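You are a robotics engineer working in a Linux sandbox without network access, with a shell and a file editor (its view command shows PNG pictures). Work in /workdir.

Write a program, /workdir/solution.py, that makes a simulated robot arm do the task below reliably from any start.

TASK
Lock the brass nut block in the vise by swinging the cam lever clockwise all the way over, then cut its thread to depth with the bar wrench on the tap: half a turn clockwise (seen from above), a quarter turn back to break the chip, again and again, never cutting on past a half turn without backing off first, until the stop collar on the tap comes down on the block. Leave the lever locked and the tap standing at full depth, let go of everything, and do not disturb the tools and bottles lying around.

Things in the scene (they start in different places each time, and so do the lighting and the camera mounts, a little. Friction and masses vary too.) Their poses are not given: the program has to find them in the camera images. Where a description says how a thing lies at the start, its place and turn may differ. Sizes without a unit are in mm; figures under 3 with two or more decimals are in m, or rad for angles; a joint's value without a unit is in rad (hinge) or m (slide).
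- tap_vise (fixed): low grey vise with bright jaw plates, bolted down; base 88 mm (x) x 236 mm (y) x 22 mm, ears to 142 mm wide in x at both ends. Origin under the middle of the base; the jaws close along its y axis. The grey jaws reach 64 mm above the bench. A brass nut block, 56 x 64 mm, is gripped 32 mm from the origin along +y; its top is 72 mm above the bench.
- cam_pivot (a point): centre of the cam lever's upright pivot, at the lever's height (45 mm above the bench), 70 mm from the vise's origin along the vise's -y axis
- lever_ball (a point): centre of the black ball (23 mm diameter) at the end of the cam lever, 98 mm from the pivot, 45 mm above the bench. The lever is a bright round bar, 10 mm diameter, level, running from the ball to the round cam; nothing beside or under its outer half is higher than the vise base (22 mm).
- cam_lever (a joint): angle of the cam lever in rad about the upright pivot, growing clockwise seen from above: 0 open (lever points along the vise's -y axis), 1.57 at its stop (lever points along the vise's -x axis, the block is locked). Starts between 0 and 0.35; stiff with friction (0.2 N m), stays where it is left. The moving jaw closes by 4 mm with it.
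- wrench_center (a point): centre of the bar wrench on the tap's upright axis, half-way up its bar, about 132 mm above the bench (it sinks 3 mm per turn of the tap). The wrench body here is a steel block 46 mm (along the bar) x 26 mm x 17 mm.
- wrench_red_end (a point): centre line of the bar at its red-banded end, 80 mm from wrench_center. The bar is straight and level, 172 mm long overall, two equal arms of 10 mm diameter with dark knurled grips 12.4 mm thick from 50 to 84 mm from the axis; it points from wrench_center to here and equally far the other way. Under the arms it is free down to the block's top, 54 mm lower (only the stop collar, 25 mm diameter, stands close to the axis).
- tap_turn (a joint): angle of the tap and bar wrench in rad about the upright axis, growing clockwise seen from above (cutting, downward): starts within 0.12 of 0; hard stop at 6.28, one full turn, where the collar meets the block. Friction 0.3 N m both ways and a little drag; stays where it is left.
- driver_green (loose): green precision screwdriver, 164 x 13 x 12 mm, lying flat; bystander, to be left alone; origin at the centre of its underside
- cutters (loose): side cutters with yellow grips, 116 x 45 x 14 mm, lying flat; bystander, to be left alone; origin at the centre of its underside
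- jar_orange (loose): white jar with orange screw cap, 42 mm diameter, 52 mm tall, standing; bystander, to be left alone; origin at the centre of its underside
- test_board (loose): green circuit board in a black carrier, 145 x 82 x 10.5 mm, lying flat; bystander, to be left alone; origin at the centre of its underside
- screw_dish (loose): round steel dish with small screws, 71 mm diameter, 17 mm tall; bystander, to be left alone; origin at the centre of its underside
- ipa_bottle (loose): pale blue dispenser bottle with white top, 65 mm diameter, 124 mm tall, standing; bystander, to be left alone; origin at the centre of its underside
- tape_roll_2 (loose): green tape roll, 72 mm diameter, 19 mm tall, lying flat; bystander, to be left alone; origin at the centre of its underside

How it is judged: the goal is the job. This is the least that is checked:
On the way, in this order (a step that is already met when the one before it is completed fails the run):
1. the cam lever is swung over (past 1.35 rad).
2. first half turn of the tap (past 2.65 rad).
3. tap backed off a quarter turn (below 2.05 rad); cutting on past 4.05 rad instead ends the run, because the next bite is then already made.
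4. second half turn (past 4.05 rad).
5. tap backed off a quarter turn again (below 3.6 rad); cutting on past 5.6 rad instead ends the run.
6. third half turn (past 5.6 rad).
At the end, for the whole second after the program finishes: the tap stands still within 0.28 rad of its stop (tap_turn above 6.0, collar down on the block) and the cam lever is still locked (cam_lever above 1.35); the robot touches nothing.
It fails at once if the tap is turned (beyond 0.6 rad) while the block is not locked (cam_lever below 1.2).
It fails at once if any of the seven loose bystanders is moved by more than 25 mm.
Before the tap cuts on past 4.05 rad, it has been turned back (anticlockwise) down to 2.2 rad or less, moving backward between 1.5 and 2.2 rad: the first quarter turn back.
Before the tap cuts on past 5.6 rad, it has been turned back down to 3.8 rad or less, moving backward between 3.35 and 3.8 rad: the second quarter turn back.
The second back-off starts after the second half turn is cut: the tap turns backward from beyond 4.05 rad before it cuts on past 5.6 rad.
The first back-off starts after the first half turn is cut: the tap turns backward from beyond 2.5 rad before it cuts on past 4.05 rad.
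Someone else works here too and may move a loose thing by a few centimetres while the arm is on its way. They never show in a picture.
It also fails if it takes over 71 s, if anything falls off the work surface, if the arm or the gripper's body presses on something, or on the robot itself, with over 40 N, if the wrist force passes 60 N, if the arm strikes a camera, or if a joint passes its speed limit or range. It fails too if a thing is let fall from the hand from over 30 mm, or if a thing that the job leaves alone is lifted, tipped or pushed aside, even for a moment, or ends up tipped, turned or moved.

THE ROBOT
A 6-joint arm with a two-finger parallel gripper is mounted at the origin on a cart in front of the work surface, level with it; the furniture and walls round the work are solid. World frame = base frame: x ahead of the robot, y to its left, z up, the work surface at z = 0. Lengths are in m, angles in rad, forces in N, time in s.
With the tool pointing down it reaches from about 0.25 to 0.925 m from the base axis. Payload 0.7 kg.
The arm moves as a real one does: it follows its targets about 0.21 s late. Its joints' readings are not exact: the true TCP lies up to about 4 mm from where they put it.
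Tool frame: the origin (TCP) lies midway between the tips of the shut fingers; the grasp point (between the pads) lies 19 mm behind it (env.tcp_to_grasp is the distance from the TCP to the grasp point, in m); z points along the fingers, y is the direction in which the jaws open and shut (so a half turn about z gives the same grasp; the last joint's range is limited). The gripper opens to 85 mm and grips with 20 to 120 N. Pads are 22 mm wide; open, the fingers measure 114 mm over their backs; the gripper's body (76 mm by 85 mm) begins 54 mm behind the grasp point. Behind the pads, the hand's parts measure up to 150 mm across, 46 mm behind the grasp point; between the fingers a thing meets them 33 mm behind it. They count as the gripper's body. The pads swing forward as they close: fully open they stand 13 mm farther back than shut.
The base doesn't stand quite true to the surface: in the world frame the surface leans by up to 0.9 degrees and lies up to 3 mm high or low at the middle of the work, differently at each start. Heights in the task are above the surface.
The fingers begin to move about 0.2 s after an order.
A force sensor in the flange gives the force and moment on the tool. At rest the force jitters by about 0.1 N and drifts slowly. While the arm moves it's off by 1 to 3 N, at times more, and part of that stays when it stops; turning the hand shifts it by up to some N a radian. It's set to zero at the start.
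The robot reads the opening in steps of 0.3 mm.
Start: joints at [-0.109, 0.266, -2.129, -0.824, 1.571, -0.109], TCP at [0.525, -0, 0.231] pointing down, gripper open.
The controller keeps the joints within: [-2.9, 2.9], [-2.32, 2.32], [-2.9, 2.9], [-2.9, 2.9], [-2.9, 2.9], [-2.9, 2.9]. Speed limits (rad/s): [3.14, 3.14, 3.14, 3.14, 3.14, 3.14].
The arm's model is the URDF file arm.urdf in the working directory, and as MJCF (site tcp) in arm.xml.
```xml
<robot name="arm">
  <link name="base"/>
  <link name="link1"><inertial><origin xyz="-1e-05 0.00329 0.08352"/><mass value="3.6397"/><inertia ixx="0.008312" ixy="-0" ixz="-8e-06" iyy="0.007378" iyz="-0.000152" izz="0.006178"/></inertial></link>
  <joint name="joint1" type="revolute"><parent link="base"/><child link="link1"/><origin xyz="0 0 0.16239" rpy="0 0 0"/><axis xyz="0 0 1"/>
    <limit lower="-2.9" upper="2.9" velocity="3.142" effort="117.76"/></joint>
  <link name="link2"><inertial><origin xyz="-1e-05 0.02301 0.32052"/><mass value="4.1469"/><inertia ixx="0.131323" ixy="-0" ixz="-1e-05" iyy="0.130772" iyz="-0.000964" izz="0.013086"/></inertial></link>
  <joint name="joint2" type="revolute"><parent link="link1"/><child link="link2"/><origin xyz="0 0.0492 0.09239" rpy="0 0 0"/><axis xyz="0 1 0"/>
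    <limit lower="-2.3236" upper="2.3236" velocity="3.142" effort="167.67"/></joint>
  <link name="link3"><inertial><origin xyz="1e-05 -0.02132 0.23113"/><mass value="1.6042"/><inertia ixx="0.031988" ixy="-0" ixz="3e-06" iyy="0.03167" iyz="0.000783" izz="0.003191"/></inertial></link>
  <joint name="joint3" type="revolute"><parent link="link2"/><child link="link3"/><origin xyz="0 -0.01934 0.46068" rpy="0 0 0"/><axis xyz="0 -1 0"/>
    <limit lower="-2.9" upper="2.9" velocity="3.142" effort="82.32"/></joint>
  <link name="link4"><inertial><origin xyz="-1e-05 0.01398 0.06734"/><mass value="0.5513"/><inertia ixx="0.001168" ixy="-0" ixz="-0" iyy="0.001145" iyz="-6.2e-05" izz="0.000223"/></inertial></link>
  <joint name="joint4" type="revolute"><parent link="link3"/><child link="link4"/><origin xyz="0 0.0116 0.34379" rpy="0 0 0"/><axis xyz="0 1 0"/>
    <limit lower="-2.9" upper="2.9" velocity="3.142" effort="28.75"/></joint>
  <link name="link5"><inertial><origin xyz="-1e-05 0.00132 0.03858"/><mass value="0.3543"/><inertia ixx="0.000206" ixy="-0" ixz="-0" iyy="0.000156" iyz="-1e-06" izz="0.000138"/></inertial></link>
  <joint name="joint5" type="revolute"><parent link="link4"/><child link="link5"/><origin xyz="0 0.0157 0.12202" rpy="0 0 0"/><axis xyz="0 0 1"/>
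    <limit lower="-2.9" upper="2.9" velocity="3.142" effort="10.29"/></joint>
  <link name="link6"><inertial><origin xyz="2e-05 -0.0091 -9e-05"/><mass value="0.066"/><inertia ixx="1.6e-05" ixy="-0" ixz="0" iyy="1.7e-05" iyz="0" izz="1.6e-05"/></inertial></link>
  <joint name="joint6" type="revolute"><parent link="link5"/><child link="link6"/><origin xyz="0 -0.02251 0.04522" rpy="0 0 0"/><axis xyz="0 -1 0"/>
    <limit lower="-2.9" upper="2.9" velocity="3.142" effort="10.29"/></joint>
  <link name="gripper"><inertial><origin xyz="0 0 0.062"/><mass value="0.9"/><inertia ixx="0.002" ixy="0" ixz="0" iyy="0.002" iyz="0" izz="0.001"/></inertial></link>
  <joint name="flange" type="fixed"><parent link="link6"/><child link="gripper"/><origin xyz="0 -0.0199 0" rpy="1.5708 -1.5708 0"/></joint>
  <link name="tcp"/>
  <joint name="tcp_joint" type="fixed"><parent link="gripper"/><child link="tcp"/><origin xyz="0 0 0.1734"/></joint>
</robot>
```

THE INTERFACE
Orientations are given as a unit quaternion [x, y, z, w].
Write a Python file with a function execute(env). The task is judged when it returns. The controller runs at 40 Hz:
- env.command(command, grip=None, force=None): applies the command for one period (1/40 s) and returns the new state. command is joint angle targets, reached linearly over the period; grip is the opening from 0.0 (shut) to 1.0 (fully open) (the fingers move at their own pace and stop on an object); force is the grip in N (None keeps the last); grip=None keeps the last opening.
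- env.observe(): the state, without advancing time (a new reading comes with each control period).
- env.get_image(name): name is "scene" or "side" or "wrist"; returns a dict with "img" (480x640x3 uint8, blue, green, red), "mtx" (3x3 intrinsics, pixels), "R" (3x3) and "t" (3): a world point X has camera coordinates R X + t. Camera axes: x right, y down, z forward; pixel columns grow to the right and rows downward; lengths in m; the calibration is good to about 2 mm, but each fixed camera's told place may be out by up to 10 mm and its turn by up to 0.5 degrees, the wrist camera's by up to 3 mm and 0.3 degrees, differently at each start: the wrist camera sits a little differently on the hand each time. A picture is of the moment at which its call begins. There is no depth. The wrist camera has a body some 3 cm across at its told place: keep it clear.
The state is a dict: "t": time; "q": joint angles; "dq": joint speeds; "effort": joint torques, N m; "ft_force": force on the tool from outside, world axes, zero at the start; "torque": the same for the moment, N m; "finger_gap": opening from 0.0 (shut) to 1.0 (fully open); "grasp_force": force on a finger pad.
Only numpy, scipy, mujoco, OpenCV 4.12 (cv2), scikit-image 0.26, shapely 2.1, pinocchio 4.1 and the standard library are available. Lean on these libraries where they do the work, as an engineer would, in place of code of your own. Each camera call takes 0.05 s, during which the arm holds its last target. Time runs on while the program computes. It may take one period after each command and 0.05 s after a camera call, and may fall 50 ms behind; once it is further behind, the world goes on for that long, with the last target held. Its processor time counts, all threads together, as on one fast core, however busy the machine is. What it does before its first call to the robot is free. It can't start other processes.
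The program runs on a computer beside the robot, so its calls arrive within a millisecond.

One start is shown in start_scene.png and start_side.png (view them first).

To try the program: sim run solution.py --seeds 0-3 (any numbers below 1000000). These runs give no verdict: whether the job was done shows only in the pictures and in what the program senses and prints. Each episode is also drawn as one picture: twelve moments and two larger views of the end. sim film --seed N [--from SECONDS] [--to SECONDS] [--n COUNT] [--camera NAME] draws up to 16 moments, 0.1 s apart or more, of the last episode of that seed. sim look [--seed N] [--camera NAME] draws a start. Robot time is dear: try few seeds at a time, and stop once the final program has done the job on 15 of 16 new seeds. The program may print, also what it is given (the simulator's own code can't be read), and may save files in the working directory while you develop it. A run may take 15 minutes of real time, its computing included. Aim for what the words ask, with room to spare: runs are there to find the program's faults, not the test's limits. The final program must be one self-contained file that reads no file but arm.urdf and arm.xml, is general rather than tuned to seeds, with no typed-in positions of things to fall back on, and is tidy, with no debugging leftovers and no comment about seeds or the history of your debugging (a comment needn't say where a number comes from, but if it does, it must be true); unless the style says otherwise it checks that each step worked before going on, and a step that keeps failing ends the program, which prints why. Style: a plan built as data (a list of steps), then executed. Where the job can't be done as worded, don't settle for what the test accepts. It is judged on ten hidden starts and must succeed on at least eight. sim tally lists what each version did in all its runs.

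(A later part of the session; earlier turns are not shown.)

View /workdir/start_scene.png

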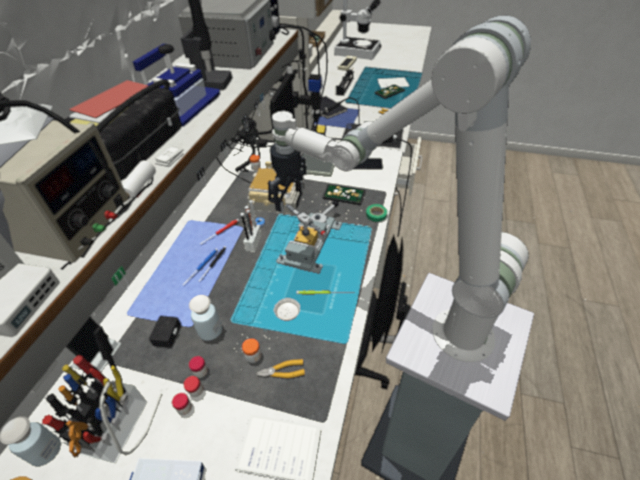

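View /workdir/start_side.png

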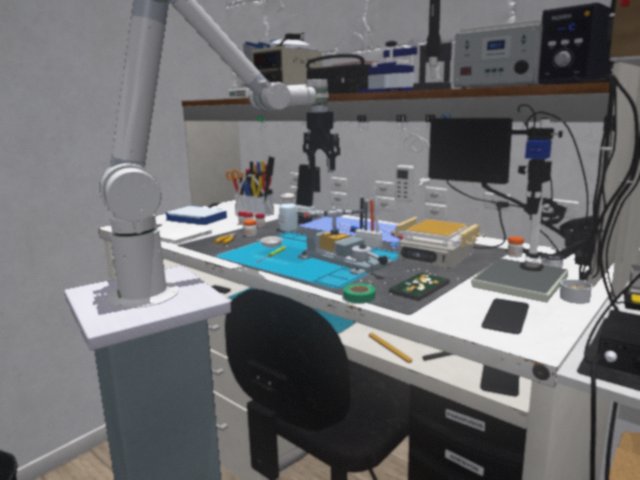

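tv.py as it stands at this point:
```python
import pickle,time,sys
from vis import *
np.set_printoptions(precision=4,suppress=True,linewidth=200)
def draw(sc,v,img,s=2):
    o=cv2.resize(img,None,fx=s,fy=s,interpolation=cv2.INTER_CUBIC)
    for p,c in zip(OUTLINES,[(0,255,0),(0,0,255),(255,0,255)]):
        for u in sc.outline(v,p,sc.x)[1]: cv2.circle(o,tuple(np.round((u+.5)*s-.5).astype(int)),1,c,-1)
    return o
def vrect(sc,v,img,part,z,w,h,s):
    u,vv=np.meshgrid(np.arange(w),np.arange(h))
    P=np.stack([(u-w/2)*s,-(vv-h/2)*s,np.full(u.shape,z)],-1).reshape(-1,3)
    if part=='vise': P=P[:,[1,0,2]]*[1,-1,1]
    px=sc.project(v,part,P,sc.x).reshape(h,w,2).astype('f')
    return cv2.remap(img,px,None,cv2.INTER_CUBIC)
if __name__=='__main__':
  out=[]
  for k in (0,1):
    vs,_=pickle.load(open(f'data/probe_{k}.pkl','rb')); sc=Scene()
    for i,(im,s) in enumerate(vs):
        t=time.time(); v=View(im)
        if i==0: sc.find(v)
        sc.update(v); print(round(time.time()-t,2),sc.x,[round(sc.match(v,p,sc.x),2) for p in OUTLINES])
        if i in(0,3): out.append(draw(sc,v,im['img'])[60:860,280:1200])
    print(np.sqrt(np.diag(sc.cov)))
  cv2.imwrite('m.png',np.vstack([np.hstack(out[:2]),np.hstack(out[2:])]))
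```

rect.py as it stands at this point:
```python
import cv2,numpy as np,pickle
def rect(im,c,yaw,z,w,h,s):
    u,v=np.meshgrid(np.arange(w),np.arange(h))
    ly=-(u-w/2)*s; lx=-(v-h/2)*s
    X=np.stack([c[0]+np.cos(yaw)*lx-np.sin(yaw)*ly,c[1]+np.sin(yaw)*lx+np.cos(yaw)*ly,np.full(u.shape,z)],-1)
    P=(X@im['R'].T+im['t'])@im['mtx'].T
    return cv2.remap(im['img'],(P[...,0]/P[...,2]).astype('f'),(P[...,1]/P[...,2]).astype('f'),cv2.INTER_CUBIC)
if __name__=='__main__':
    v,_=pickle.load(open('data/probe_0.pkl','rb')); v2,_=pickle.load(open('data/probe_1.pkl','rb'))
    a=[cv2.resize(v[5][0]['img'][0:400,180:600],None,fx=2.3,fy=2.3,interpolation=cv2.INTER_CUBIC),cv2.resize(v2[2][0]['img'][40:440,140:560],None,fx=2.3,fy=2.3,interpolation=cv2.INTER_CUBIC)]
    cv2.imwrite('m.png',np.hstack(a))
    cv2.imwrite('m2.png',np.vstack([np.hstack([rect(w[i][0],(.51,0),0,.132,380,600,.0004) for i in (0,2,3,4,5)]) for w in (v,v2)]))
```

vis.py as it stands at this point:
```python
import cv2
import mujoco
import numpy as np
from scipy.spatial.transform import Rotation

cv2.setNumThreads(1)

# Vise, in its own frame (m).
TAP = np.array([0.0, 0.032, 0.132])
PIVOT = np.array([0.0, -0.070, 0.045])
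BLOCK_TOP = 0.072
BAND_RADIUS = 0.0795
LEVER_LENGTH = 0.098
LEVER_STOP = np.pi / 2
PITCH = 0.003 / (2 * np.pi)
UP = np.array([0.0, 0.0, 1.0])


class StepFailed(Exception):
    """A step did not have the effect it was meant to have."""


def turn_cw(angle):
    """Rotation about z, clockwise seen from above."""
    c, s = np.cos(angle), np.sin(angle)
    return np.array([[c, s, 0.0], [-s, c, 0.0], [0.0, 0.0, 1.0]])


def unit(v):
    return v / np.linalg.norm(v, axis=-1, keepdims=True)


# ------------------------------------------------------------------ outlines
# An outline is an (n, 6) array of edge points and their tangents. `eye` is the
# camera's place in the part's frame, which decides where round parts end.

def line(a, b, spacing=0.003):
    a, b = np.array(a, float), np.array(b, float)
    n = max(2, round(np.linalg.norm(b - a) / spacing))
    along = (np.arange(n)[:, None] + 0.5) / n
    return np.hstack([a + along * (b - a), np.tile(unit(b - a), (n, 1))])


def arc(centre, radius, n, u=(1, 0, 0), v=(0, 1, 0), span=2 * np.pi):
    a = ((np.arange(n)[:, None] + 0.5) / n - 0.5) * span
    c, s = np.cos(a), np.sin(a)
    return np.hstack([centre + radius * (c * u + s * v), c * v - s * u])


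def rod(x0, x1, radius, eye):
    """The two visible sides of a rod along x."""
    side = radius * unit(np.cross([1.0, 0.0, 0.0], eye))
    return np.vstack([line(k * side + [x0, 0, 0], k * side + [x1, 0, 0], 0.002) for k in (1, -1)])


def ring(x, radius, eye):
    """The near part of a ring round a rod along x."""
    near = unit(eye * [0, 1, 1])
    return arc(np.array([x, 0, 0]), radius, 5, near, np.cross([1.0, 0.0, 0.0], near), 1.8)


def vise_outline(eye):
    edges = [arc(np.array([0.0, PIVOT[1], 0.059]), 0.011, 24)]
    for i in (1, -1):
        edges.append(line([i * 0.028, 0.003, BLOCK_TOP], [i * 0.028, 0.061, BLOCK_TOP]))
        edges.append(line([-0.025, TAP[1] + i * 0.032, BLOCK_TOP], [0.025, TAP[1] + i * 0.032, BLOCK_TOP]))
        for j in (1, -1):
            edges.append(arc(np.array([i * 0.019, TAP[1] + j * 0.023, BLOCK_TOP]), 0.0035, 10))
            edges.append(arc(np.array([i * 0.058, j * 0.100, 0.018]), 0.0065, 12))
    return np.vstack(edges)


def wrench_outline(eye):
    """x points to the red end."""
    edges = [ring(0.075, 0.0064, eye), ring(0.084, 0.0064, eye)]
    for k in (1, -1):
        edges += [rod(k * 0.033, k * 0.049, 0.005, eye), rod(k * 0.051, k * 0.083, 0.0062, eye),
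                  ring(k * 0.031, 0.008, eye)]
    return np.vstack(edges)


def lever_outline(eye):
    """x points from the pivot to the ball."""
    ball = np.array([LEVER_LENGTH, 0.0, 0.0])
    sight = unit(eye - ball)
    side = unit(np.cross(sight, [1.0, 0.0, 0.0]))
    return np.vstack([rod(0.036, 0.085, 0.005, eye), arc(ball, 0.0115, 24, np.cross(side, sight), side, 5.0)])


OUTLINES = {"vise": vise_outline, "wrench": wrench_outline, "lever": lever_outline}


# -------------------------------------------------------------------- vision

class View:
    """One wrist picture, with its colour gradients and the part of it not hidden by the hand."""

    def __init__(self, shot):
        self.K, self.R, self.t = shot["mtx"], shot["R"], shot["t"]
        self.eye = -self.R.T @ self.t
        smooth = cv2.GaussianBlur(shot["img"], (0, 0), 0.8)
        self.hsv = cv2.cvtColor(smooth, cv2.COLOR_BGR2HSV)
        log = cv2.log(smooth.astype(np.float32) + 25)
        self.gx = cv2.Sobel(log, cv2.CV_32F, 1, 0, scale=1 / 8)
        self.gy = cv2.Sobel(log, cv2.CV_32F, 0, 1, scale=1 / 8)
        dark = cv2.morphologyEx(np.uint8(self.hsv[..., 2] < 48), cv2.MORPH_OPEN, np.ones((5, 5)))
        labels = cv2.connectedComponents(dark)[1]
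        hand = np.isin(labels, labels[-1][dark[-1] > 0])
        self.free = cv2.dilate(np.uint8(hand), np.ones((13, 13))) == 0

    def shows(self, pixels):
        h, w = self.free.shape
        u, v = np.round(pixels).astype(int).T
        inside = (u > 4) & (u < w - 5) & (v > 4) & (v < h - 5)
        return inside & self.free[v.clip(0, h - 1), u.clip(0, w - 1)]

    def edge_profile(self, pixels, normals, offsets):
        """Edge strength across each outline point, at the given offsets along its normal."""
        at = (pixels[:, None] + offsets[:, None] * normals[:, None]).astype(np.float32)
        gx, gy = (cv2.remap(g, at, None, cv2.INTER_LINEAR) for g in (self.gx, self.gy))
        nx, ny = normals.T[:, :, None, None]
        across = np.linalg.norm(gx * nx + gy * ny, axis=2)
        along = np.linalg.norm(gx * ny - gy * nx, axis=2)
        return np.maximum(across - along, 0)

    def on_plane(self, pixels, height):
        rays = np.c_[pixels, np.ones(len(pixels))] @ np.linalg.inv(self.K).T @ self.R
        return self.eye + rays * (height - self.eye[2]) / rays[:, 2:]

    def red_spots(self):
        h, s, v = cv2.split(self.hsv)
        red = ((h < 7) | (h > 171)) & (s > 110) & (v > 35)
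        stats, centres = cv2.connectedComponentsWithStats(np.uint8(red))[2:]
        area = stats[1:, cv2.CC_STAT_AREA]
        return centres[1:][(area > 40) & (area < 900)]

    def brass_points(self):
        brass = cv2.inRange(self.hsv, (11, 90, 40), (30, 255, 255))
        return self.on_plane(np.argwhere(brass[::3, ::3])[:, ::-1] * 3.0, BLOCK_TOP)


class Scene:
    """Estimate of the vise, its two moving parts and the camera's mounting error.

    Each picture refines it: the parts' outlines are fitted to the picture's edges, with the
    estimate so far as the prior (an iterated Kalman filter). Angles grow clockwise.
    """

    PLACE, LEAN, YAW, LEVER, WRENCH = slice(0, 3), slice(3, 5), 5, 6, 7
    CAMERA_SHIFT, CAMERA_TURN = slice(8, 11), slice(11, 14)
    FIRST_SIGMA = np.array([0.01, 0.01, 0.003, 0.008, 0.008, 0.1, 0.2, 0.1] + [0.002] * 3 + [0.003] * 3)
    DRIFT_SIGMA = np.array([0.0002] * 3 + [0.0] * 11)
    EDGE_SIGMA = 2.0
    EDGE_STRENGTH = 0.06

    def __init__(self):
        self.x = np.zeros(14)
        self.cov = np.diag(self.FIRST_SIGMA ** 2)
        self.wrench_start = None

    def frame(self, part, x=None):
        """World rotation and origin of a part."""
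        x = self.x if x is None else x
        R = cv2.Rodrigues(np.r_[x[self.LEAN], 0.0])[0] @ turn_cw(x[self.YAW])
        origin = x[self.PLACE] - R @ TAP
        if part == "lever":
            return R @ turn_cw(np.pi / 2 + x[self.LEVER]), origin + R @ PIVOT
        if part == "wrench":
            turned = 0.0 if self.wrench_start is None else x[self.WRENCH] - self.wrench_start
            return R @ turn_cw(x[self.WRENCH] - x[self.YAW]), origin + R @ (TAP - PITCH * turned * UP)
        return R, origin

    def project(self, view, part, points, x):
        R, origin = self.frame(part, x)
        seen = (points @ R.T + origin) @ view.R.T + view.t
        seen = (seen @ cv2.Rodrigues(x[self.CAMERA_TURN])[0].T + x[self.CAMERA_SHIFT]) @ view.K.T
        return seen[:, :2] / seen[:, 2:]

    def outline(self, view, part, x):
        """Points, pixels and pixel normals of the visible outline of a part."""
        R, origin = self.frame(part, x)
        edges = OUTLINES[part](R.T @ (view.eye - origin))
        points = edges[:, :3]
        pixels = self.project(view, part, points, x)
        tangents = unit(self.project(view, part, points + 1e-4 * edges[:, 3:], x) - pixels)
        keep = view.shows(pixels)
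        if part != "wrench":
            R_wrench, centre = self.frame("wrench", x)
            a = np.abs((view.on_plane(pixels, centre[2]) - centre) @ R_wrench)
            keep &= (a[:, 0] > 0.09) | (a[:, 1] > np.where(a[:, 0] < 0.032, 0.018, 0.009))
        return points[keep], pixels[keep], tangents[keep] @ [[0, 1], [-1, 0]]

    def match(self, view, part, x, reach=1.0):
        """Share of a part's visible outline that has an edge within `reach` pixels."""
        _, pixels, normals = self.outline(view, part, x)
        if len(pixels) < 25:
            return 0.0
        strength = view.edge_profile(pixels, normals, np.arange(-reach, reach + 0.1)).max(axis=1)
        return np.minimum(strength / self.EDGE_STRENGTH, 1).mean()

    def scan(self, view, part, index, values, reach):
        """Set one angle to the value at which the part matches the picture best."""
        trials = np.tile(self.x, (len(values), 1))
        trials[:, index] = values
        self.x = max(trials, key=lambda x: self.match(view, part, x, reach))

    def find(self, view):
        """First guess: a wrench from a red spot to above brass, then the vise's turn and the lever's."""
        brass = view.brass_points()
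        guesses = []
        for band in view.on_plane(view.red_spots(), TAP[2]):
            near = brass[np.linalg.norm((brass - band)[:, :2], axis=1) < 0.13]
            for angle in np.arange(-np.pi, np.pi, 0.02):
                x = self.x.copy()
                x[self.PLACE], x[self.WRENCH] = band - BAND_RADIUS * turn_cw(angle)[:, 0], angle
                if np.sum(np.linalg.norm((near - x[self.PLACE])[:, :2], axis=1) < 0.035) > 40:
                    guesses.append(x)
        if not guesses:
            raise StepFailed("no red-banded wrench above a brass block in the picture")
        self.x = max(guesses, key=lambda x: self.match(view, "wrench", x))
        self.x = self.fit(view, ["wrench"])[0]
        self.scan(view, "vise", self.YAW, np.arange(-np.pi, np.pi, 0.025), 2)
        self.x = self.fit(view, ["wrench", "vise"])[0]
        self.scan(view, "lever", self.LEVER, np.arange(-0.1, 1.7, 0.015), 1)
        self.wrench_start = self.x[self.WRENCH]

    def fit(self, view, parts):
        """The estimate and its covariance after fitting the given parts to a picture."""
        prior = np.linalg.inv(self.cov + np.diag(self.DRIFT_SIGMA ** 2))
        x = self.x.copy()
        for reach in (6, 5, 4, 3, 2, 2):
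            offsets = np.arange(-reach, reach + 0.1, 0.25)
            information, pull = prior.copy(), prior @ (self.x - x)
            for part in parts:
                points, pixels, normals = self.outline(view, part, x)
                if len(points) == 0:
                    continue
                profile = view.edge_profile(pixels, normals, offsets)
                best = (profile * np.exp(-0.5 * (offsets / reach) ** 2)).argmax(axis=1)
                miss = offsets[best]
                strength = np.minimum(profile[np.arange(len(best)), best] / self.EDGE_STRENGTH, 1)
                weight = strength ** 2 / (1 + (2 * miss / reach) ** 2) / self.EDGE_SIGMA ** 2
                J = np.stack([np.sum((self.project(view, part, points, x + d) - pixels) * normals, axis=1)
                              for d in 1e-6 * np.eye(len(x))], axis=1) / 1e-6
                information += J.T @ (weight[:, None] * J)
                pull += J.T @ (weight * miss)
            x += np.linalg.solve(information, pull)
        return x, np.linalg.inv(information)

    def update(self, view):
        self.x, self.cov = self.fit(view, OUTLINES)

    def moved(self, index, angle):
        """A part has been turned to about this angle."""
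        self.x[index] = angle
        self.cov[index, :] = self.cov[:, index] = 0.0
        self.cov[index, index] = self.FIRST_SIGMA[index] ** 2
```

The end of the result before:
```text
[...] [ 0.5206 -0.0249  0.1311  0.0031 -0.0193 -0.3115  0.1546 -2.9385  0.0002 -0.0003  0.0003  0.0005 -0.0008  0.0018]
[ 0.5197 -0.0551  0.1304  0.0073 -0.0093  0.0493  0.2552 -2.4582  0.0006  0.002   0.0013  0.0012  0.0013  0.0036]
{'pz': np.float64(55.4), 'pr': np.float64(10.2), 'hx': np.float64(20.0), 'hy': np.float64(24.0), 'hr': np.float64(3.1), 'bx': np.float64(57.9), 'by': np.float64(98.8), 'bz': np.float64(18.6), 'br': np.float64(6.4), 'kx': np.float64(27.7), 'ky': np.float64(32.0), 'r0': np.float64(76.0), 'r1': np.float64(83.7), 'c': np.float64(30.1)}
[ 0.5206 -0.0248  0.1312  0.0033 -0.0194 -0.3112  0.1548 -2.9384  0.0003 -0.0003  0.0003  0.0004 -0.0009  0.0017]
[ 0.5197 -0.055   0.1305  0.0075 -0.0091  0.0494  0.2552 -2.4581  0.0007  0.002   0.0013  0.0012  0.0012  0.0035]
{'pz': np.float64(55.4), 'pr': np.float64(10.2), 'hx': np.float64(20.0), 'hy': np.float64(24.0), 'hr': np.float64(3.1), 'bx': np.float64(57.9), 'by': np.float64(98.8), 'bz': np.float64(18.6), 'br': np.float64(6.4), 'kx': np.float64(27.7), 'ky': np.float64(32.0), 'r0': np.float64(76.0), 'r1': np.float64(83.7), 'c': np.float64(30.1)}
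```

```bash
cd /workdir; sed -i 's/PIVOT\[1\], 0.059\]), 0.011, 24/PIVOT[1], 0.0555]), 0.010, 24/; s/i \* 0.019, TAP\[1\] + j \* 0.023, BLOCK_TOP\]), 0.0035/i * 0.020, TAP[1] + j * 0.024, BLOCK_TOP]), 0.003/; s/j \* 0.100, 0.018\]), 0.0065/j * 0.099, 0.0185]), 0.0064/; s/ring(0.075,/ring(0.076,/; s/ring(k \* 0.031/ring(k * 0.030/; s/BAND_RADIUS = 0.0795/BAND_RADIUS = 0.080/' vis.py
for s in $(seq 18 59); do sim look --seed $s --camera wrist >/dev/null; done
cat > tl.py <<'E'
from tv import *
import glob,re
im0=pickle.load(open('data/probe_0.pkl','rb'))[0][0][0]
out=[]
for f in sorted(glob.glob('pics/look_*.png'),key=lambda s:int(re.findall(r'\d+',s)[0])):
    im=dict(im0,img=cv2.imread(f)); t=time.process_time(); v=View(im); sc=Scene(); sc.find(v); sc.update(v); t=time.process_time()-t
    def rival(part,i,rng,reach,ex):
        r=[]
        for a in rng:
            if abs((a-sc.x[i]+np.pi)%(2*np.pi)-np.pi)>ex:
                x=sc.x.copy(); x[i]=a; r.append(sc.match(v,part,x,reach))
        return np.array([sc.match(v,part,sc.x,reach),max(r)]).round(2)
    print(f[10:],round(t,2),sc.x[[0,1,2,5,6,7]],round(sc.x[7]-sc.x[5],2),np.round([sc.match(v,p,sc.x) for p in OUTLINES],2),rival('vise',5,np.arange(-3.14,3.14,.025),2,.15),rival('lever',6,np.arange(-.1,1.7,.015),1,.15),len(v.red_spots()))
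    out.append(draw(sc,v,im['img'],1)[20:400,200:640])
cv2.imwrite('m.png',cv2.resize(np.vstack([np.hstack(out[i:i+10]) for i in range(0,60,10)]),None,fx=.45,fy=.45,interpolation=cv2.INTER_AREA))
E
python3 tl.py
```

```text
1.png 0.86 [ 0.5398 -0.0274  0.1332 -0.4001  0.201  -2.9642] -2.56 [0.98 0.92 1.  ] [0.99 0.65] [1.   0.46] 1
2.png 0.8 [ 0.5183 -0.0096  0.1305 -0.3098  0.15   -2.8853] -2.58 [0.95 0.95 1.  ] [0.95 0.64] [1.   0.47] 1
3.png 1.0 [ 0.5174 -0.0562  0.1308  0.0526  0.2552 -2.4535] -2.51 [0.96 0.91 0.97] [0.96 0.59] [0.97 0.5 ] 1
4.png 0.81 [ 0.5207 -0.025   0.1313 -0.3112  0.1586 -2.9366] -2.63 [0.9  0.98 1.  ] [0.9 0.6] [1.   0.55] 1
5.png 0.76 [ 0.5382 -0.0257  0.1309 -0.0095  0.1344 -2.5136] -2.5 [0.98 0.93 1.  ] [0.99 0.63] [1.   0.49] 1
6.png 0.82 [ 0.5085 -0.0172  0.1301 -0.0774  0.1413 -2.7123] -2.63 [0.95 0.99 1.  ] [0.95 0.66] [1.   0.51] 1
7.png 0.87 [ 0.5445 -0.0128  0.1335 -0.1938  0.2226 -2.6082] -2.41 [1.   0.98 1.  ] [1.  0.6] [1.   0.48] 1
8.png 0.9 [ 0.4965 -0.0404  0.1337  0.0569  0.3104 -2.5187] -2.58 [0.94 0.95 1.  ] [0.96 0.62] [1.   0.56] 1
9.png 0.82 [ 0.5201 -0.0363  0.1311 -0.3726  0.3369 -3.0098] -2.64 [0.96 0.97 1.  ] [0.96 0.66] [1.   0.65] 1
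Traceback (most recent call last):
  File "/workdir/tl.py", line 6, in <module>
    im=dict(im0,img=cv2.imread(f)); t=time.process_time(); v=View(im); sc=Scene(); sc.find(v); sc.update(v); t=time.process_time()-t
                                                                                   ~~~~~~~^^^
  File "/workdir/vis.py", line 219, in find
    raise StepFailed("no red-banded wrench above a brass block in the picture")
vis.StepFailed: no red-banded wrench above a brass block in the picture
```

```bash
cd /workdir; cat > c.py <<'E'
from tv import *
im0=pickle.load(open('data/probe_0.pkl','rb'))[0][0][0]
for i in range(1,61):
    v=View(dict(im0,img=cv2.imread(f'pics/look_{i}.png')))
    h,s,val=cv2.split(v.hsv.astype(int)); red=((h<12)|(h>160))&(s>70)&(val>35); red[:240]=0; red[:,:220]=0;red[:,440:]=0
    n,l,st,c=cv2.connectedComponentsWithStats(np.uint8(red)); k=1+st[1:,4].argmax(); m=l==k
    print(i,st[k,4],np.percentile((h[m]+90)%180-90,[10,50,90]),np.percentile(s[m],[10,50,90]),np.median(val[m]),len(v.red_spots()),(np.linalg.norm(v.brass_points()[:,:2]-[.52,-.03],axis=1)<.09).sum())
E
python3 c.py
```

View /workdir/pics/look_10.png

```text
1 148 [-1.  1.  1.] [ 94.4 176.  181. ] 137.0 1 270
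2 137 [0. 1. 1.] [ 99.6 174.  178. ] 148.0 1 257
3 146 [0. 1. 1.] [120.5 182.  185. ] 176.0 1 320
4 127 [0. 1. 2.] [102.2 165.  173. ] 91.0 1 286
5 155 [-2.  0.  0.] [ 97.8 160.  165. ] 169.0 1 249
6 134 [-1.  1.  1.] [107. 181. 185.] 179.5 1 298
7 157 [-1.  1.  1.] [110. 177. 183.] 97.0 1 261
8 142 [0. 1. 1.] [100. 178. 184.] 150.0 1 330
9 130 [0. 1. 1.] [119. 179. 187.] 127.0 1 284
10 113 [-5. -3. -2.] [ 81. 104. 113.] 104.0 0 231
11 162 [0. 1. 1.] [110.1 180.  185. ] 142.0 1 287
12 133 [0. 1. 1.] [108. 180. 184.] 178.0 1 309
13 169 [0. 1. 1.] [103. 179. 184.] 172.0 1 313
14 126 [-2.5 -2.  -2. ] [ 83. 108. 113.] 90.0 0 257
15 82 [-4. -3. -2.] [78. 83. 86.] 85.0 0 231
16 144 [-1.  0.  0.] [ 95.6 150.  161. ] 170.5 1 242
17 102 [-4. -3. -2.] [ 81.1  98.5 104. ] 97.0 0 248
18 153 [0. 1. 1.] [112.2 174.  183. ] 99.0 1 325
19 154 [0. 1. 1.] [103. 178. 182.] 149.0 1 308
20 12 [ 8.  10.5 11. ] [ 89.1  98.  108.9] 139.5 0 242
21 114 [-1.  0.  1.] [ 96.  136.5 160. ] 155.0 1 282
22 158 [0. 1. 1.] [ 99.7 180.  185. ] 159.0 1 323
23 155 [-1.  1.  1.] [ 95.4 182.  186. ] 161.0 1 258
24 161 [0. 1. 1.] [107. 178. 182.] 165.0 1 295
25 137 [-0.4  1.   1. ] [107. 181. 185.] 198.0 1 305
26 151 [-1.  1.  1.] [106. 181. 185.] 153.0 1 344
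27 132 [-1.  1.  1.] [106.1 172.  178.9] 100.0 1 307
28 159 [-1.  1.  1.] [ 92.8 178.  183. ] 155.0 1 306
29 95 [-1.  1.  1.] [106. 172. 179.] 103.0 1 280
30 133 [-0.8  1.   1. ] [109.2 176.  184.8] 102.0 1 289
31 67 [-0.4  1.   1. ] [ 92.6 159.  178.4] 104.0 1 321
32 159 [0. 1. 1.] [111. 180. 184.] 147.0 1 327
33 146 [-1.  1.  1.] [ 98.5 179.  184. ] 179.5 1 320
34 139 [0. 1. 1.] [ 98. 178. 184.] 155.0 1 301
35 156 [0. 1. 2.] [101. 178. 184.] 109.0 1 252
36 149 [0. 1. 1.] [104. 181. 185.] 144.0 1 308
37 154 [0. 1. 1.] [101. 179. 184.] 135.0 1 270
38 134 [-1.  1.  1.] [116.3 181.  185. ] 145.0 1 261
39 125 [-1.  0.  0.] [ 96.4 149.  157. ] 173.0 1 229
40 146 [0. 1. 1.] [ 95.  183.  186.5] 184.5 1 342
41 154 [0. 1. 1.] [105.8 181.  185. ] 183.0 1 267
42 126 [-1.  1.  1.] [109. 166. 175.] 94.0 1 290
43 116 [-3.5 -2.  -2. ] [ 92.5 111.  119.5] 111.0 1 254
44 105 [0.  1.  1.6] [105. 180. 188.] 135.0 1 359
45 153 [0.2 1.  1. ] [110.6 180.  185. ] 153.0 1 284
46 145 [0. 1. 1.] [106.4 177.  183. ] 148.0 1 267
47 144 [-3. -1.  0.] [ 98.3 145.  160. ] 157.5 1 308
48 140 [-0.1  1.   1. ] [109.  177.  182.1] 151.5 1 247
49 16 [-1.5  0.5  2. ] [ 74.5 146.  180.5] 98.5 1 250
50 122 [-2. -1.  0.] [ 94.1 140.5 152.9] 176.0 1 63
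51 139 [0. 1. 1.] [104.2 178.  183. ] 190.0 1 270
52 155 [0. 1. 1.] [108. 181. 185.] 165.0 1 277
53 149 [-1.  1.  1.] [109. 180. 185.] 158.0 1 270
54 126 [-1.5  0.   0. ] [101.5 152.  158. ] 175.0 1 265
55 16 [0. 0. 1.] [ 87.5 110.5 158.5] 81.0 0 319
56 136 [0.  1.  1.5] [ 94. 171. 179.] 90.0 1 314
57 115 [-3. -2. -1.] [ 85.8 132.  145. ] 151.0 1 290
58 142 [-1.  1.  1.] [109.  175.5 181. ] 116.0 1 288
59 142 [-3. -1. -1.] [ 93.2 135.5 145.9] 145.5 1 226
60 133 [-0.8  1.   1. ] [ 95.2 180.  187. ] 161.0 1 290
```

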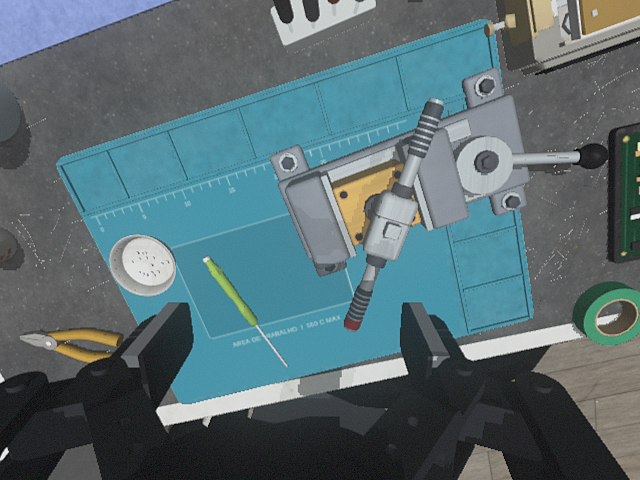

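```bash
cd /workdir; python3 -c "
import cv2,numpy as np
im=[cv2.imread(f'pics/look_{i}.png') for i in (15,20,49,50,55,31)]
cv2.imwrite('m.png',np.vstack([np.hstack(im[:3]),np.hstack(im[3:])]))"
```

View /workdir/m.png

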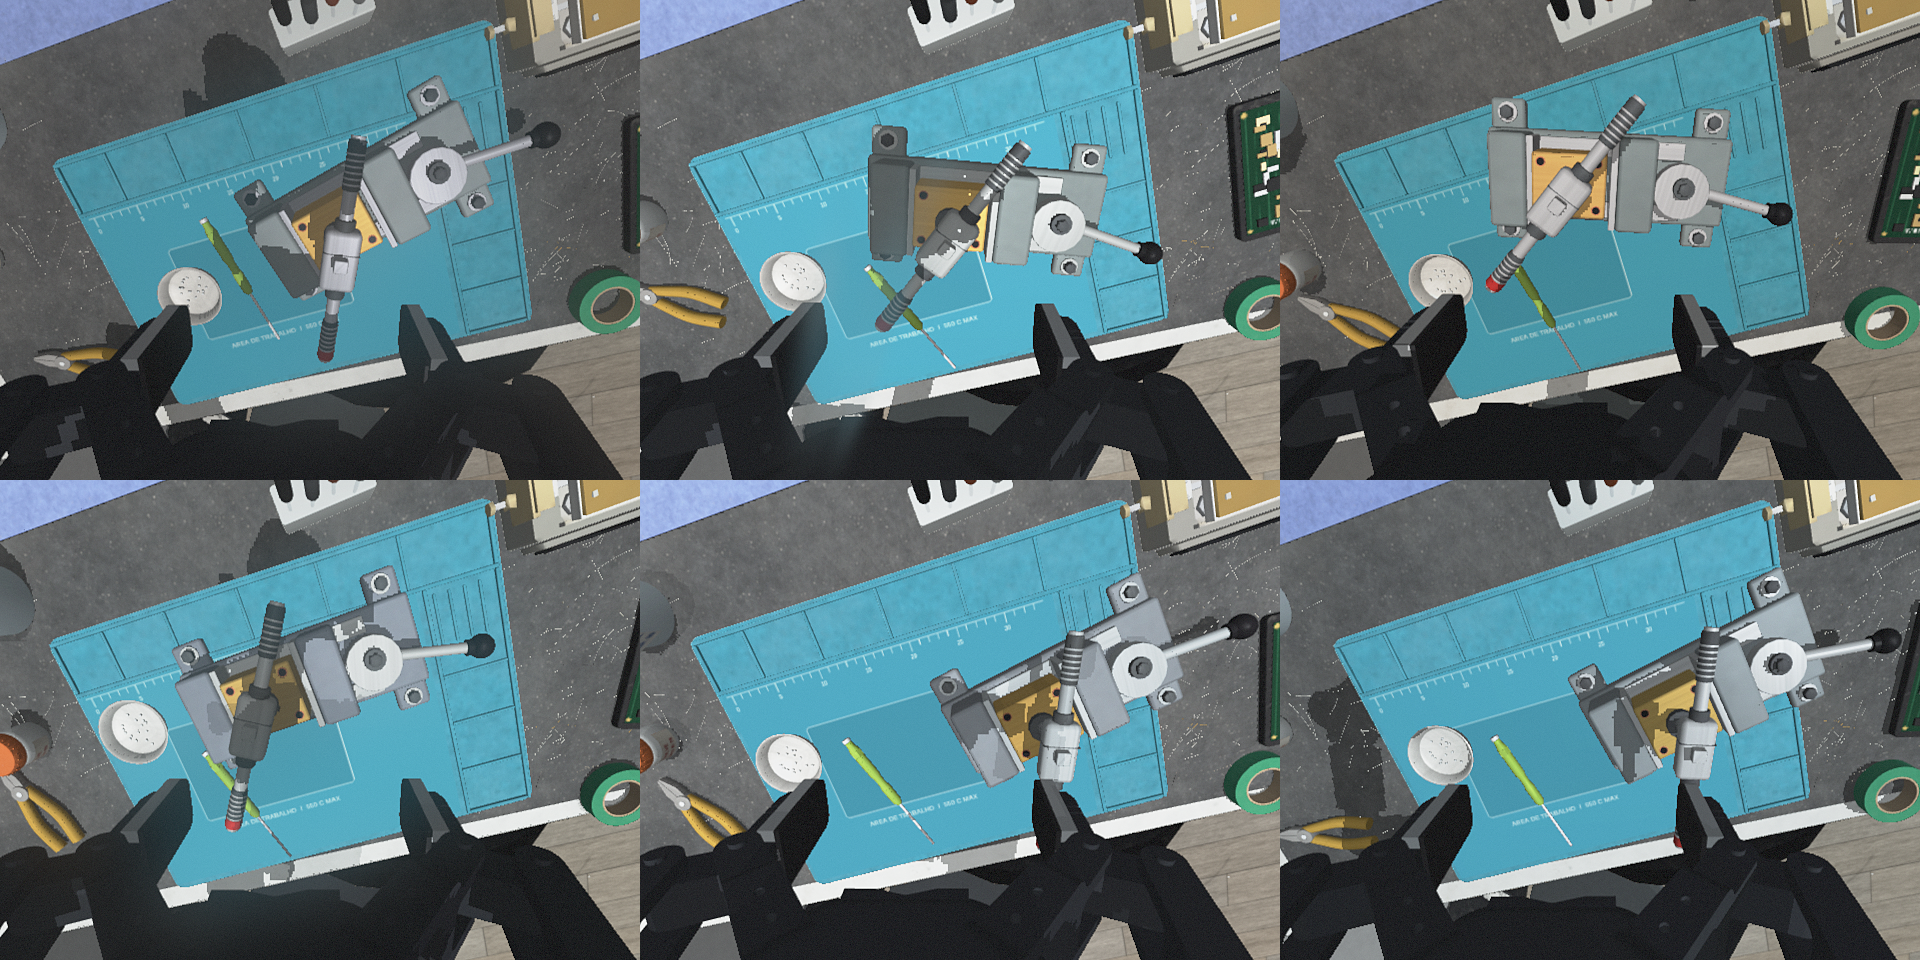

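```bash
cd /workdir; cat > edit.py <<'E'
s=open('vis.py').read()
def between(s,a,b,new):
    i=s.index(a); j=s.index(b,i); return s[:i]+new+s[j:]
s=s.replace("BAND_RADIUS = 0.080\n","")
s=between(s,'def wrench_outline','def lever_outline','''def wrench_outline(eye):
    """x runs along the bar; the two arms are alike."""
    edges = []
    for k in (1, -1):
        edges += [ring(k * 0.030, 0.008, eye), rod(k * 0.033, k * 0.049, 0.005, eye),
                  rod(k * 0.051, k * 0.083, 0.0062, eye), ring(k * 0.084, 0.0062, eye)]
    return np.vstack(edges)


''')
s=between(s,'class View','    def shows','''class View:
    """One wrist picture, taken with the hand open, and its colour gradients."""

    HAND = np.array([(0, 360), (90, 352), (155, 290), (203, 290), (203, 350), (170, 410), (360, 405),
                     (388, 370), (388, 290), (432, 290), (475, 355), (545, 360), (640, 450),
                     (640, 480), (0, 480)], np.int32)  # the open hand in the picture, in pixels
    FULL_EDGE = 0.06
    DIRECTIONS = 8

    def __init__(self, shot):
        self.K, self.R, self.t = shot["mtx"], shot["R"], shot["t"]
        self.eye = -self.R.T @ self.t
        self.img = cv2.GaussianBlur(shot["img"], (0, 0), 0.8)
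        log = cv2.log(self.img.astype(np.float32) + 25)
        self.gx = cv2.Sobel(log, cv2.CV_32F, 1, 0, scale=1 / 8)
        self.gy = cv2.Sobel(log, cv2.CV_32F, 0, 1, scale=1 / 8)
        self.free = cv2.fillPoly(np.ones(log.shape[:2], np.uint8), [self.HAND], 0) > 0

''')
s=between(s,'    def edge_profile','    def on_plane','''    def edge_strength(self, gx, gy, nx, ny):
        """How much of an edge with normal (nx, ny) the gradients show; 1 is a clear edge."""
        across = np.linalg.norm(gx * nx + gy * ny, axis=-1)
        along = np.linalg.norm(gx * ny - gy * nx, axis=-1)
        return np.maximum(across - along, 0) / self.FULL_EDGE

    def edge_profile(self, pixels, normals, offsets):
        """Edge strength at each outline point, at the given offsets along its normal."""
        at = (pixels[:, None] + offsets[:, None] * normals[:, None]).astype(np.float32)
        gx, gy = (cv2.remap(g, at, None, cv2.INTER_LINEAR) for g in (self.gx, self.gy))
        return self.edge_strength(gx, gy, *normals.T[:, :, None, None])

    def edge_maps(self):
        """For each direction of the normal, the strength of the edges near each pixel."""
        angles = np.arange(self.DIRECTIONS, dtype=np.float32) * np.pi / self.DIRECTIONS
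        maps = (self.edge_strength(self.gx, self.gy, np.cos(a), np.sin(a)).clip(0, 1) for a in angles)
        return np.stack([cv2.blur(cv2.dilate(m, np.ones((3, 3))), (3, 3)) for m in maps])

''')
s=between(s,'    def red_spots','class Scene','''    def brass_patches(self):
        """World places of the brass-coloured patches, those nearest the picture's middle first."""
        brass = cv2.inRange(cv2.cvtColor(self.img, cv2.COLOR_BGR2HSV), (10, 50, 40), (32, 255, 255))
        joined = cv2.morphologyEx(brass * self.free, cv2.MORPH_CLOSE, np.ones((45, 45)))
        stats, centres = cv2.connectedComponentsWithStats(joined)[2:]
        centres = centres[1:][stats[1:, cv2.CC_STAT_AREA] > 400]
        order = np.argsort(np.linalg.norm(centres - self.K[:2, 2], axis=1))
        return self.on_plane(centres[order], BLOCK_TOP)


''')
s=s.replace("    EDGE_STRENGTH = 0.06\n","    GOOD_MATCH = 0.68\n").replace("strength / self.EDGE_STRENGTH, 1","strength, 1").replace("best] / self.EDGE_STRENGTH, 1","best], 1")
s=s.replace('''        if part != "wrench":
''','''        if part != "wrench" and self.wrench_start is not None:
''')
s=between(s,'    def find(','    def fit(','''    def vise_guesses(self, view, maps, block, count=4):
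        """The best of all turns of the vise, with its block anywhere near the given place."""
        steps = np.arange(-0.024, 0.0241, 0.002)
        shifts = np.stack(np.meshgrid(steps, steps, [0.0]), axis=-1).reshape(-1, 3)
        guesses = []
        for yaw in np.arange(-np.pi, np.pi, 0.04):
            x = np.zeros_like(self.x)
            x[self.PLACE], x[self.YAW] = [block[0], block[1], TAP[2]], yaw
            points, pixels, normals = self.outline(view, "vise", x)
            slopes = [self.project(view, "vise", points + 0.001 * axis, x) - pixels
                      for axis in turn_cw(yaw)[:2]]
            u, v = (np.rint(pixels.T[:, None] + shifts[:, :2] / 0.001 @ np.transpose(slopes, (2, 0, 1)))
                    .astype(int))
            direction = np.rint(np.arctan2(normals[:, 1], normals[:, 0]) / np.pi * len(maps)).astype(int)
            score = maps[direction % len(maps), v.clip(0, maps.shape[1] - 1), u.clip(0, maps.shape[2] - 1)].sum(1)
            x[self.PLACE] += shifts[score.argmax()]
            guesses.append((score.max(), x))
        return [x for _, x in sorted(guesses, key=lambda g: -g[0])[:count]]

    def find(self, view):
        """First estimate: the vise round a brass patch, then the turns of the wrench and the lever."""
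        maps = view.edge_maps()
        for block in view.brass_patches()[:3]:
            self.wrench_start = None
            fits = [self.fit(view, ["vise"], x)[0] for x in self.vise_guesses(view, maps, block)]
            self.x = max(fits, key=lambda x: self.match(view, "vise", x))
            self.scan(view, "wrench", self.WRENCH, np.arange(0, np.pi, 0.02), 2)
            self.wrench_start = self.x[self.WRENCH]
            self.scan(view, "lever", self.LEVER, np.arange(-0.1, 1.7, 0.015), 1)
            if self.update(view, ["vise", "wrench"]):
                self.wrench_start = self.x[self.WRENCH]
                return True
        return False

''')
s=s.replace('def fit(self, view, parts):','def fit(self, view, parts, start):').replace('''        x = self.x.copy()
        for reach''','''        x = start.copy()
        for reach''').replace("prior @ (self.x - x)","prior @ (start - x)")
s=between(s,'    def update(','    def moved','''    def update(self, view, needed):
        """Take a picture into the estimate, provided that the needed parts match it well."""
        x, cov = self.fit(view, OUTLINES, self.x)
        if any(self.match(view, part, x) < self.GOOD_MATCH for part in needed):
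            return False
        self.x, self.cov = x, cov
        return True

''')
open('vis.py','w').write(s)
t=open('tl.py').read().replace("sc.find(v); sc.update(v);","ok=sc.find(v);").replace("len(v.red_spots())","ok,(v.brass_patches()[0]-sc.x[:3])[:2]")
open('tl.py','w').write(t)
E
python3 edit.py; python3 tl.py
```

```text
1.png 2.9 [ 0.5398 -0.0274  0.133  -0.3996  0.2004  0.1772] 0.58 [0.98 0.92 1.  ] [0.98 0.65] [1.   0.47] True [0.005 0.002]
2.png 2.33 [ 0.5183 -0.0096  0.1303 -0.3098  0.1505  0.2563] 0.57 [0.95 0.95 1.  ] [0.96 0.64] [1.   0.47] True [0.0057 0.0002]
3.png 2.57 [ 0.5172 -0.0563  0.1303  0.0517  0.2565  0.6871] 0.64 [0.96 0.93 0.98] [0.96 0.59] [0.98 0.5 ] True [0.0134 0.0081]
4.png 2.17 [ 0.5206 -0.025   0.1309 -0.3122  0.1585  0.2049] 0.52 [0.9  0.99 1.  ] [0.9 0.6] [1.   0.54] True [0.0075 0.0019]
5.png 2.46 [ 0.538  -0.0256  0.1307 -0.0097  0.1344  0.6273] 0.64 [0.98 0.93 1.  ] [0.98 0.63] [1.   0.49] True [0.0055 0.0001]
6.png 2.68 [ 0.5082 -0.017   0.1296 -0.0777  0.1413  0.4287] 0.51 [0.94 0.98 1.  ] [0.95 0.66] [1.  0.5] True [0.0063 0.0019]
7.png 2.68 [ 0.5445 -0.0128  0.1332 -0.1939  0.2227  0.533 ] 0.73 [1.   0.98 1.  ] [1.  0.6] [1.   0.48] True [0.0031 0.0004]
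8.png 2.6 [ 0.4962 -0.0402  0.1332  0.0553  0.3119  0.6204] 0.57 [0.93 0.92 1.  ] [0.95 0.61] [1.   0.62] True [0.013  0.0067]
9.png 2.21 [ 0.52   -0.0363  0.1309 -0.3727  0.3369  0.1311] 0.5 [0.95 0.96 1.  ] [0.96 0.73] [1.   0.65] True [0.0064 0.0011]
10.png 2.45 [ 0.5335 -0.0581  0.1309 -0.362   0.3213  0.3022] 0.66 [0.97 0.92 1.  ] [0.98 0.59] [1.   0.64] True [0.006  0.0024]
11.png 2.23 [ 0.5462 -0.0636  0.1304  0.0136  0.0511  0.6264] 0.61 [0.99 0.97 0.94] [0.99 0.61] [0.94 0.65] True [0.0053 0.0045]
12.png 1.88 [ 0.4963 -0.0403  0.1293  0.1771  0.3245  0.7054] 0.53 [0.94 0.95 1.  ] [0.94 0.63] [1.   0.52] True [0.0148 0.005 ]
13.png 2.22 [ 0.5383 -0.0862  0.1336  0.0247  0.148   0.6598] 0.64 [0.97 0.96 0.96] [0.98 0.68] [0.96 0.59] True [0.0107 0.0073]
14.png 2.03 [ 0.543   0.0107  0.1313 -0.0516  0.3337  0.4586] 0.51 [0.97 0.95 1.  ] [0.98 0.66] [1.   0.46] True [ 0.004  -0.0006]
15.png 1.9 [ 0.5089 -0.0236  0.1316 -0.5199  0.2029  0.1293] 0.65 [0.96 0.96 0.97] [0.96 0.72] [0.97 0.41] True [0.0076 0.001 ]
16.png 1.81 [0.527  0.0046 0.1307 0.024  0.0567 0.6529] 0.63 [0.96 0.92 1.  ] [0.97 0.62] [1.   0.47] True [0.0068 0.0009]
17.png 2.33 [ 0.5071 -0.0163  0.134  -0.0638  0.0116  0.5786] 0.64 [0.94 0.93 1.  ] [0.94 0.61] [1.   0.51] True [ 0.006  -0.0001]
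18.png 1.5 [ 0.5391 -0.0725  0.133  -0.1143  0.1369  0.4297] 0.54 [0.97 0.99 1.  ] [0.97 0.64] [1.   0.54] True [0.01   0.0109]
19.png 1.87 [ 0.5216 -0.0059  0.1343  0.0869  0.2012  0.8128] 0.73 [0.9  0.86 1.  ] [0.9  0.55] [1.   0.45] True [ 0.0086 -0.0001]
20.png 1.6 [ 0.5204 -0.0006  0.1316  0.0862  0.2576  0.6546] 0.57 [0.96 0.92 1.  ] [0.96 0.61] [1.   0.55] True [0.0081 0.0002]
21.png 1.78 [ 0.4993 -0.0181  0.1322 -0.2794  0.0337  0.3127] 0.59 [0.93 0.95 1.  ] [0.94 0.63] [1.   0.54] True [0.0067 0.0009]
22.png 2.04 [ 0.5205 -0.0674  0.1325 -0.0486  0.3128  0.6225] 0.67 [0.96 0.98 1.  ] [0.96 0.67] [1.   0.56] True [0.0108 0.0068]
23.png 1.96 [ 0.5491 -0.0112  0.1287 -0.1568  0.234   0.4675] 0.62 [1.   0.97 1.  ] [1.   0.66] [1.   0.58] True [ 0.0039 -0.0005]
24.png 1.67 [ 0.527  -0.0258  0.1349  0.1665  0.3016  0.8146] 0.65 [0.93 0.93 1.  ] [0.95 0.65] [1.   0.52] True [0.007  0.0004]
25.png 2.04 [ 0.5123 -0.0409  0.1312 -0.2253  0.2015  0.4034] 0.63 [0.95 0.94 1.  ] [0.95 0.64] [1.   0.56] True [0.008 0.003]
26.png 2.14 [ 0.5114 -0.087   0.1312 -0.1162  0.0644  0.3763] 0.49 [0.95 1.   0.96] [0.96 0.66] [0.96 0.58] True [0.0104 0.0085]
27.png 1.9 [ 0.5154 -0.0618  0.1304 -0.3197  0.1996  0.3681] 0.69 [0.94 0.93 0.96] [0.94 0.64] [0.96 0.71] True [0.0079 0.0033]
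28.png 1.61 [ 0.5318 -0.0559  0.1325 -0.09    0.2756  0.6244] 0.71 [0.98 0.96 1.  ] [1.   0.61] [1.   0.54] True [0.0086 0.0022]
29.png 1.82 [0.5458 0.0175 0.1324 0.0852 0.1159 0.5897] 0.5 [0.98 0.94 1.  ] [0.99 0.63] [1.   0.53] True [ 0.0052 -0.0008]
30.png 1.56 [ 0.5171 -0.0152  0.1324 -0.1816  0.013   0.3419] 0.52 [0.96 0.98 1.  ] [0.96 0.63] [1.   0.51] True [ 0.0053 -0.0005]
31.png 1.52 [ 0.501  -0.0784  0.1302 -0.4876  0.2956  0.0535] 0.54 [0.92 0.77 1.  ] [0.93 0.6 ] [1.   0.62] True [0.0097 0.0048]
32.png 1.46 [ 0.5374 -0.0857  0.133  -0.1777  0.0174  0.478 ] 0.66 [0.97 0.98 0.96] [0.98 0.62] [0.96 0.61] True [0.0109 0.0087]
33.png 2.17 [ 0.5041 -0.0333  0.1333 -0.0201  0.3473  0.6393] 0.66 [0.95 0.97 1.  ] [0.97 0.61] [1.   0.61] True [0.008  0.0011]
34.png 1.99 [ 0.5011 -0.0361  0.1297 -0.029   0.1292  0.6024] 0.63 [0.95 0.92 1.  ] [0.97 0.6 ] [1.   0.61] True [0.0074 0.0006]
35.png 1.56 [ 0.5539  0.0001  0.129  -0.2358  0.2785  0.3721] 0.61 [1.   0.98 1.  ] [1.   0.64] [1.   0.49] True [ 0.0041 -0.001 ]
36.png 1.47 [ 0.5183 -0.0562  0.13    0.0112  0.0159  0.6779] 0.67 [0.96 0.95 1.  ] [0.96 0.61] [1.  0.5] True [0.0129 0.0083]
37.png 1.49 [ 0.5345 -0.0212  0.1305 -0.1048  0.1805  0.5499] 0.65 [0.97 0.96 1.  ] [0.99 0.6 ] [1.   0.52] True [0.0058 0.0003]
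38.png 1.57 [ 0.5363 -0.0155  0.1285 -0.3474  0.1599  0.221 ] 0.57 [0.99 0.96 1.  ] [0.99 0.64] [1.   0.51] True [ 0.0062 -0.0012]
39.png 1.64 [ 0.5154 -0.0136  0.1321 -0.3047  0.0173  0.4104] 0.72 [0.96 0.96 1.  ] [0.96 0.66] [1.   0.53] True [0.0064 0.0001]
40.png 1.56 [ 0.4889 -0.0337  0.1324  0.012   0.1708  0.7437] 0.73 [0.94 0.97 1.  ] [0.95 0.63] [1.   0.52] True [0.0137 0.0057]
41.png 3.23 [ 0.5301 -0.0258  0.1295  0.0961  0.3257  0.7528] 0.66 [0.97 0.95 1.  ] [0.98 0.64] [1.  0.5] True [ 0.0062 -0.    ]
42.png 2.46 [ 0.5107 -0.0377  0.134  -0.3511  0.1172  0.2175] 0.57 [0.92 0.96 1.  ] [0.93 0.59] [1.   0.64] True [0.0055 0.0004]
43.png 1.69 [ 0.5313 -0.0055  0.1329 -0.4132  0.3435  0.1023] 0.52 [0.98 0.97 1.  ] [0.98 0.69] [1.   0.49] True [0.0055 0.0005]
44.png 2.27 [ 0.5234 -0.0861  0.1341 -0.3967  0.0845  0.239 ] 0.64 [0.95 0.93 0.98] [0.95 0.63] [0.98 0.72] True [0.0096 0.0087]
45.png 2.35 [ 0.536  -0.0471  0.1323  0.0451  0.1605  0.5615] 0.52 [0.98 0.97 1.  ] [0.99 0.63] [1.   0.49] True [0.005  0.0013]
46.png 2.06 [ 0.5371 -0.0165  0.1314 -0.3396  0.2721  0.2733] 0.61 [0.97 0.98 1.  ] [0.98 0.67] [1.  0.5] True [0.0048 0.    ]
47.png 2.34 [ 0.5378 -0.0797  0.1317 -0.2716  0.0359  0.4457] 0.72 [0.96 0.96 0.97] [0.97 0.62] [0.97 0.64] True [0.0106 0.0091]
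48.png 1.57 [ 0.537   0.0006  0.128  -0.2565  0.3322  0.4409] 0.7 [0.99 0.91 1.  ] [0.99 0.64] [1.   0.48] True [ 0.0053 -0.0012]
49.png 1.96 [0.5499 0.0191 0.128  0.0509 0.2127 0.6849] 0.63 [0.99 0.96 1.  ] [0.99 0.67] [1.  0.5] True [ 0.0061 -0.003 ]
50.png 1.6 [ 0.5191  0.0382  0.1322 -0.3507  0.2471  0.247 ] 0.6 [0.99 0.95 1.  ] [0.99 0.65] [1.   0.44] True [ 0.0079 -0.0022]
51.png 1.68 [ 0.5219 -0.0112  0.1292 -0.5072  0.2281  0.0412] 0.55 [0.97 0.97 1.  ] [0.98 0.63] [1.   0.49] True [0.0066 0.001 ]
52.png 1.61 [ 0.5448 -0.0506  0.1293 -0.0306  0.083   0.6527] 0.68 [0.99 0.95 1.  ] [0.99 0.59] [1.   0.67] True [0.0072 0.0009]
53.png 1.47 [ 0.5313 -0.0257  0.1288  0.0815  0.3423  0.7039] 0.62 [0.96 0.92 1.  ] [0.97 0.71] [1.   0.44] True [0.0068 0.0009]
54.png 1.44 [ 0.5084 -0.024   0.1307 -0.4338  0.236   0.0827] 0.52 [0.95 0.94 1.  ] [0.95 0.65] [1.   0.54] True [0.0069 0.001 ]
55.png 1.58 [ 0.4982 -0.0815  0.129  -0.4871  0.1205  0.0713] 0.56 [0.93 0.9  1.  ] [0.93 0.61] [1.   0.65] True [0.0095 0.0062]
56.png 2.03 [ 0.4983 -0.0221  0.1327  0.0147  0.2661  0.6244] 0.61 [0.94 0.92 1.  ] [0.94 0.61] [1.   0.51] True [ 0.0068 -0.0001]
57.png 1.82 [ 0.5294 -0.0894  0.1304 -0.3281  0.0848  0.2945] 0.62 [0.95 0.87 0.97] [0.96 0.58] [0.97 0.61] True [0.0096 0.0099]
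58.png 1.69 [ 0.5314 -0.0352  0.1326 -0.0699  0.0585  0.516 ] 0.59 [0.95 0.91 1.  ] [0.96 0.59] [1.   0.55] True [0.0057 0.0015]
59.png 1.92 [ 0.557  -0.0156  0.1283 -0.265   0.0782  0.3784] 0.64 [0.99 0.98 1.  ] [0.99 0.57] [1.   0.49] True [0.0035 0.0006]
60.png 1.83 [ 0.5077 -0.0127  0.1313 -0.1453  0.0614  0.3908] 0.54 [0.94 0.97 1.  ] [0.94 0.66] [1.  0.5] True [0.0059 0.0003]
```

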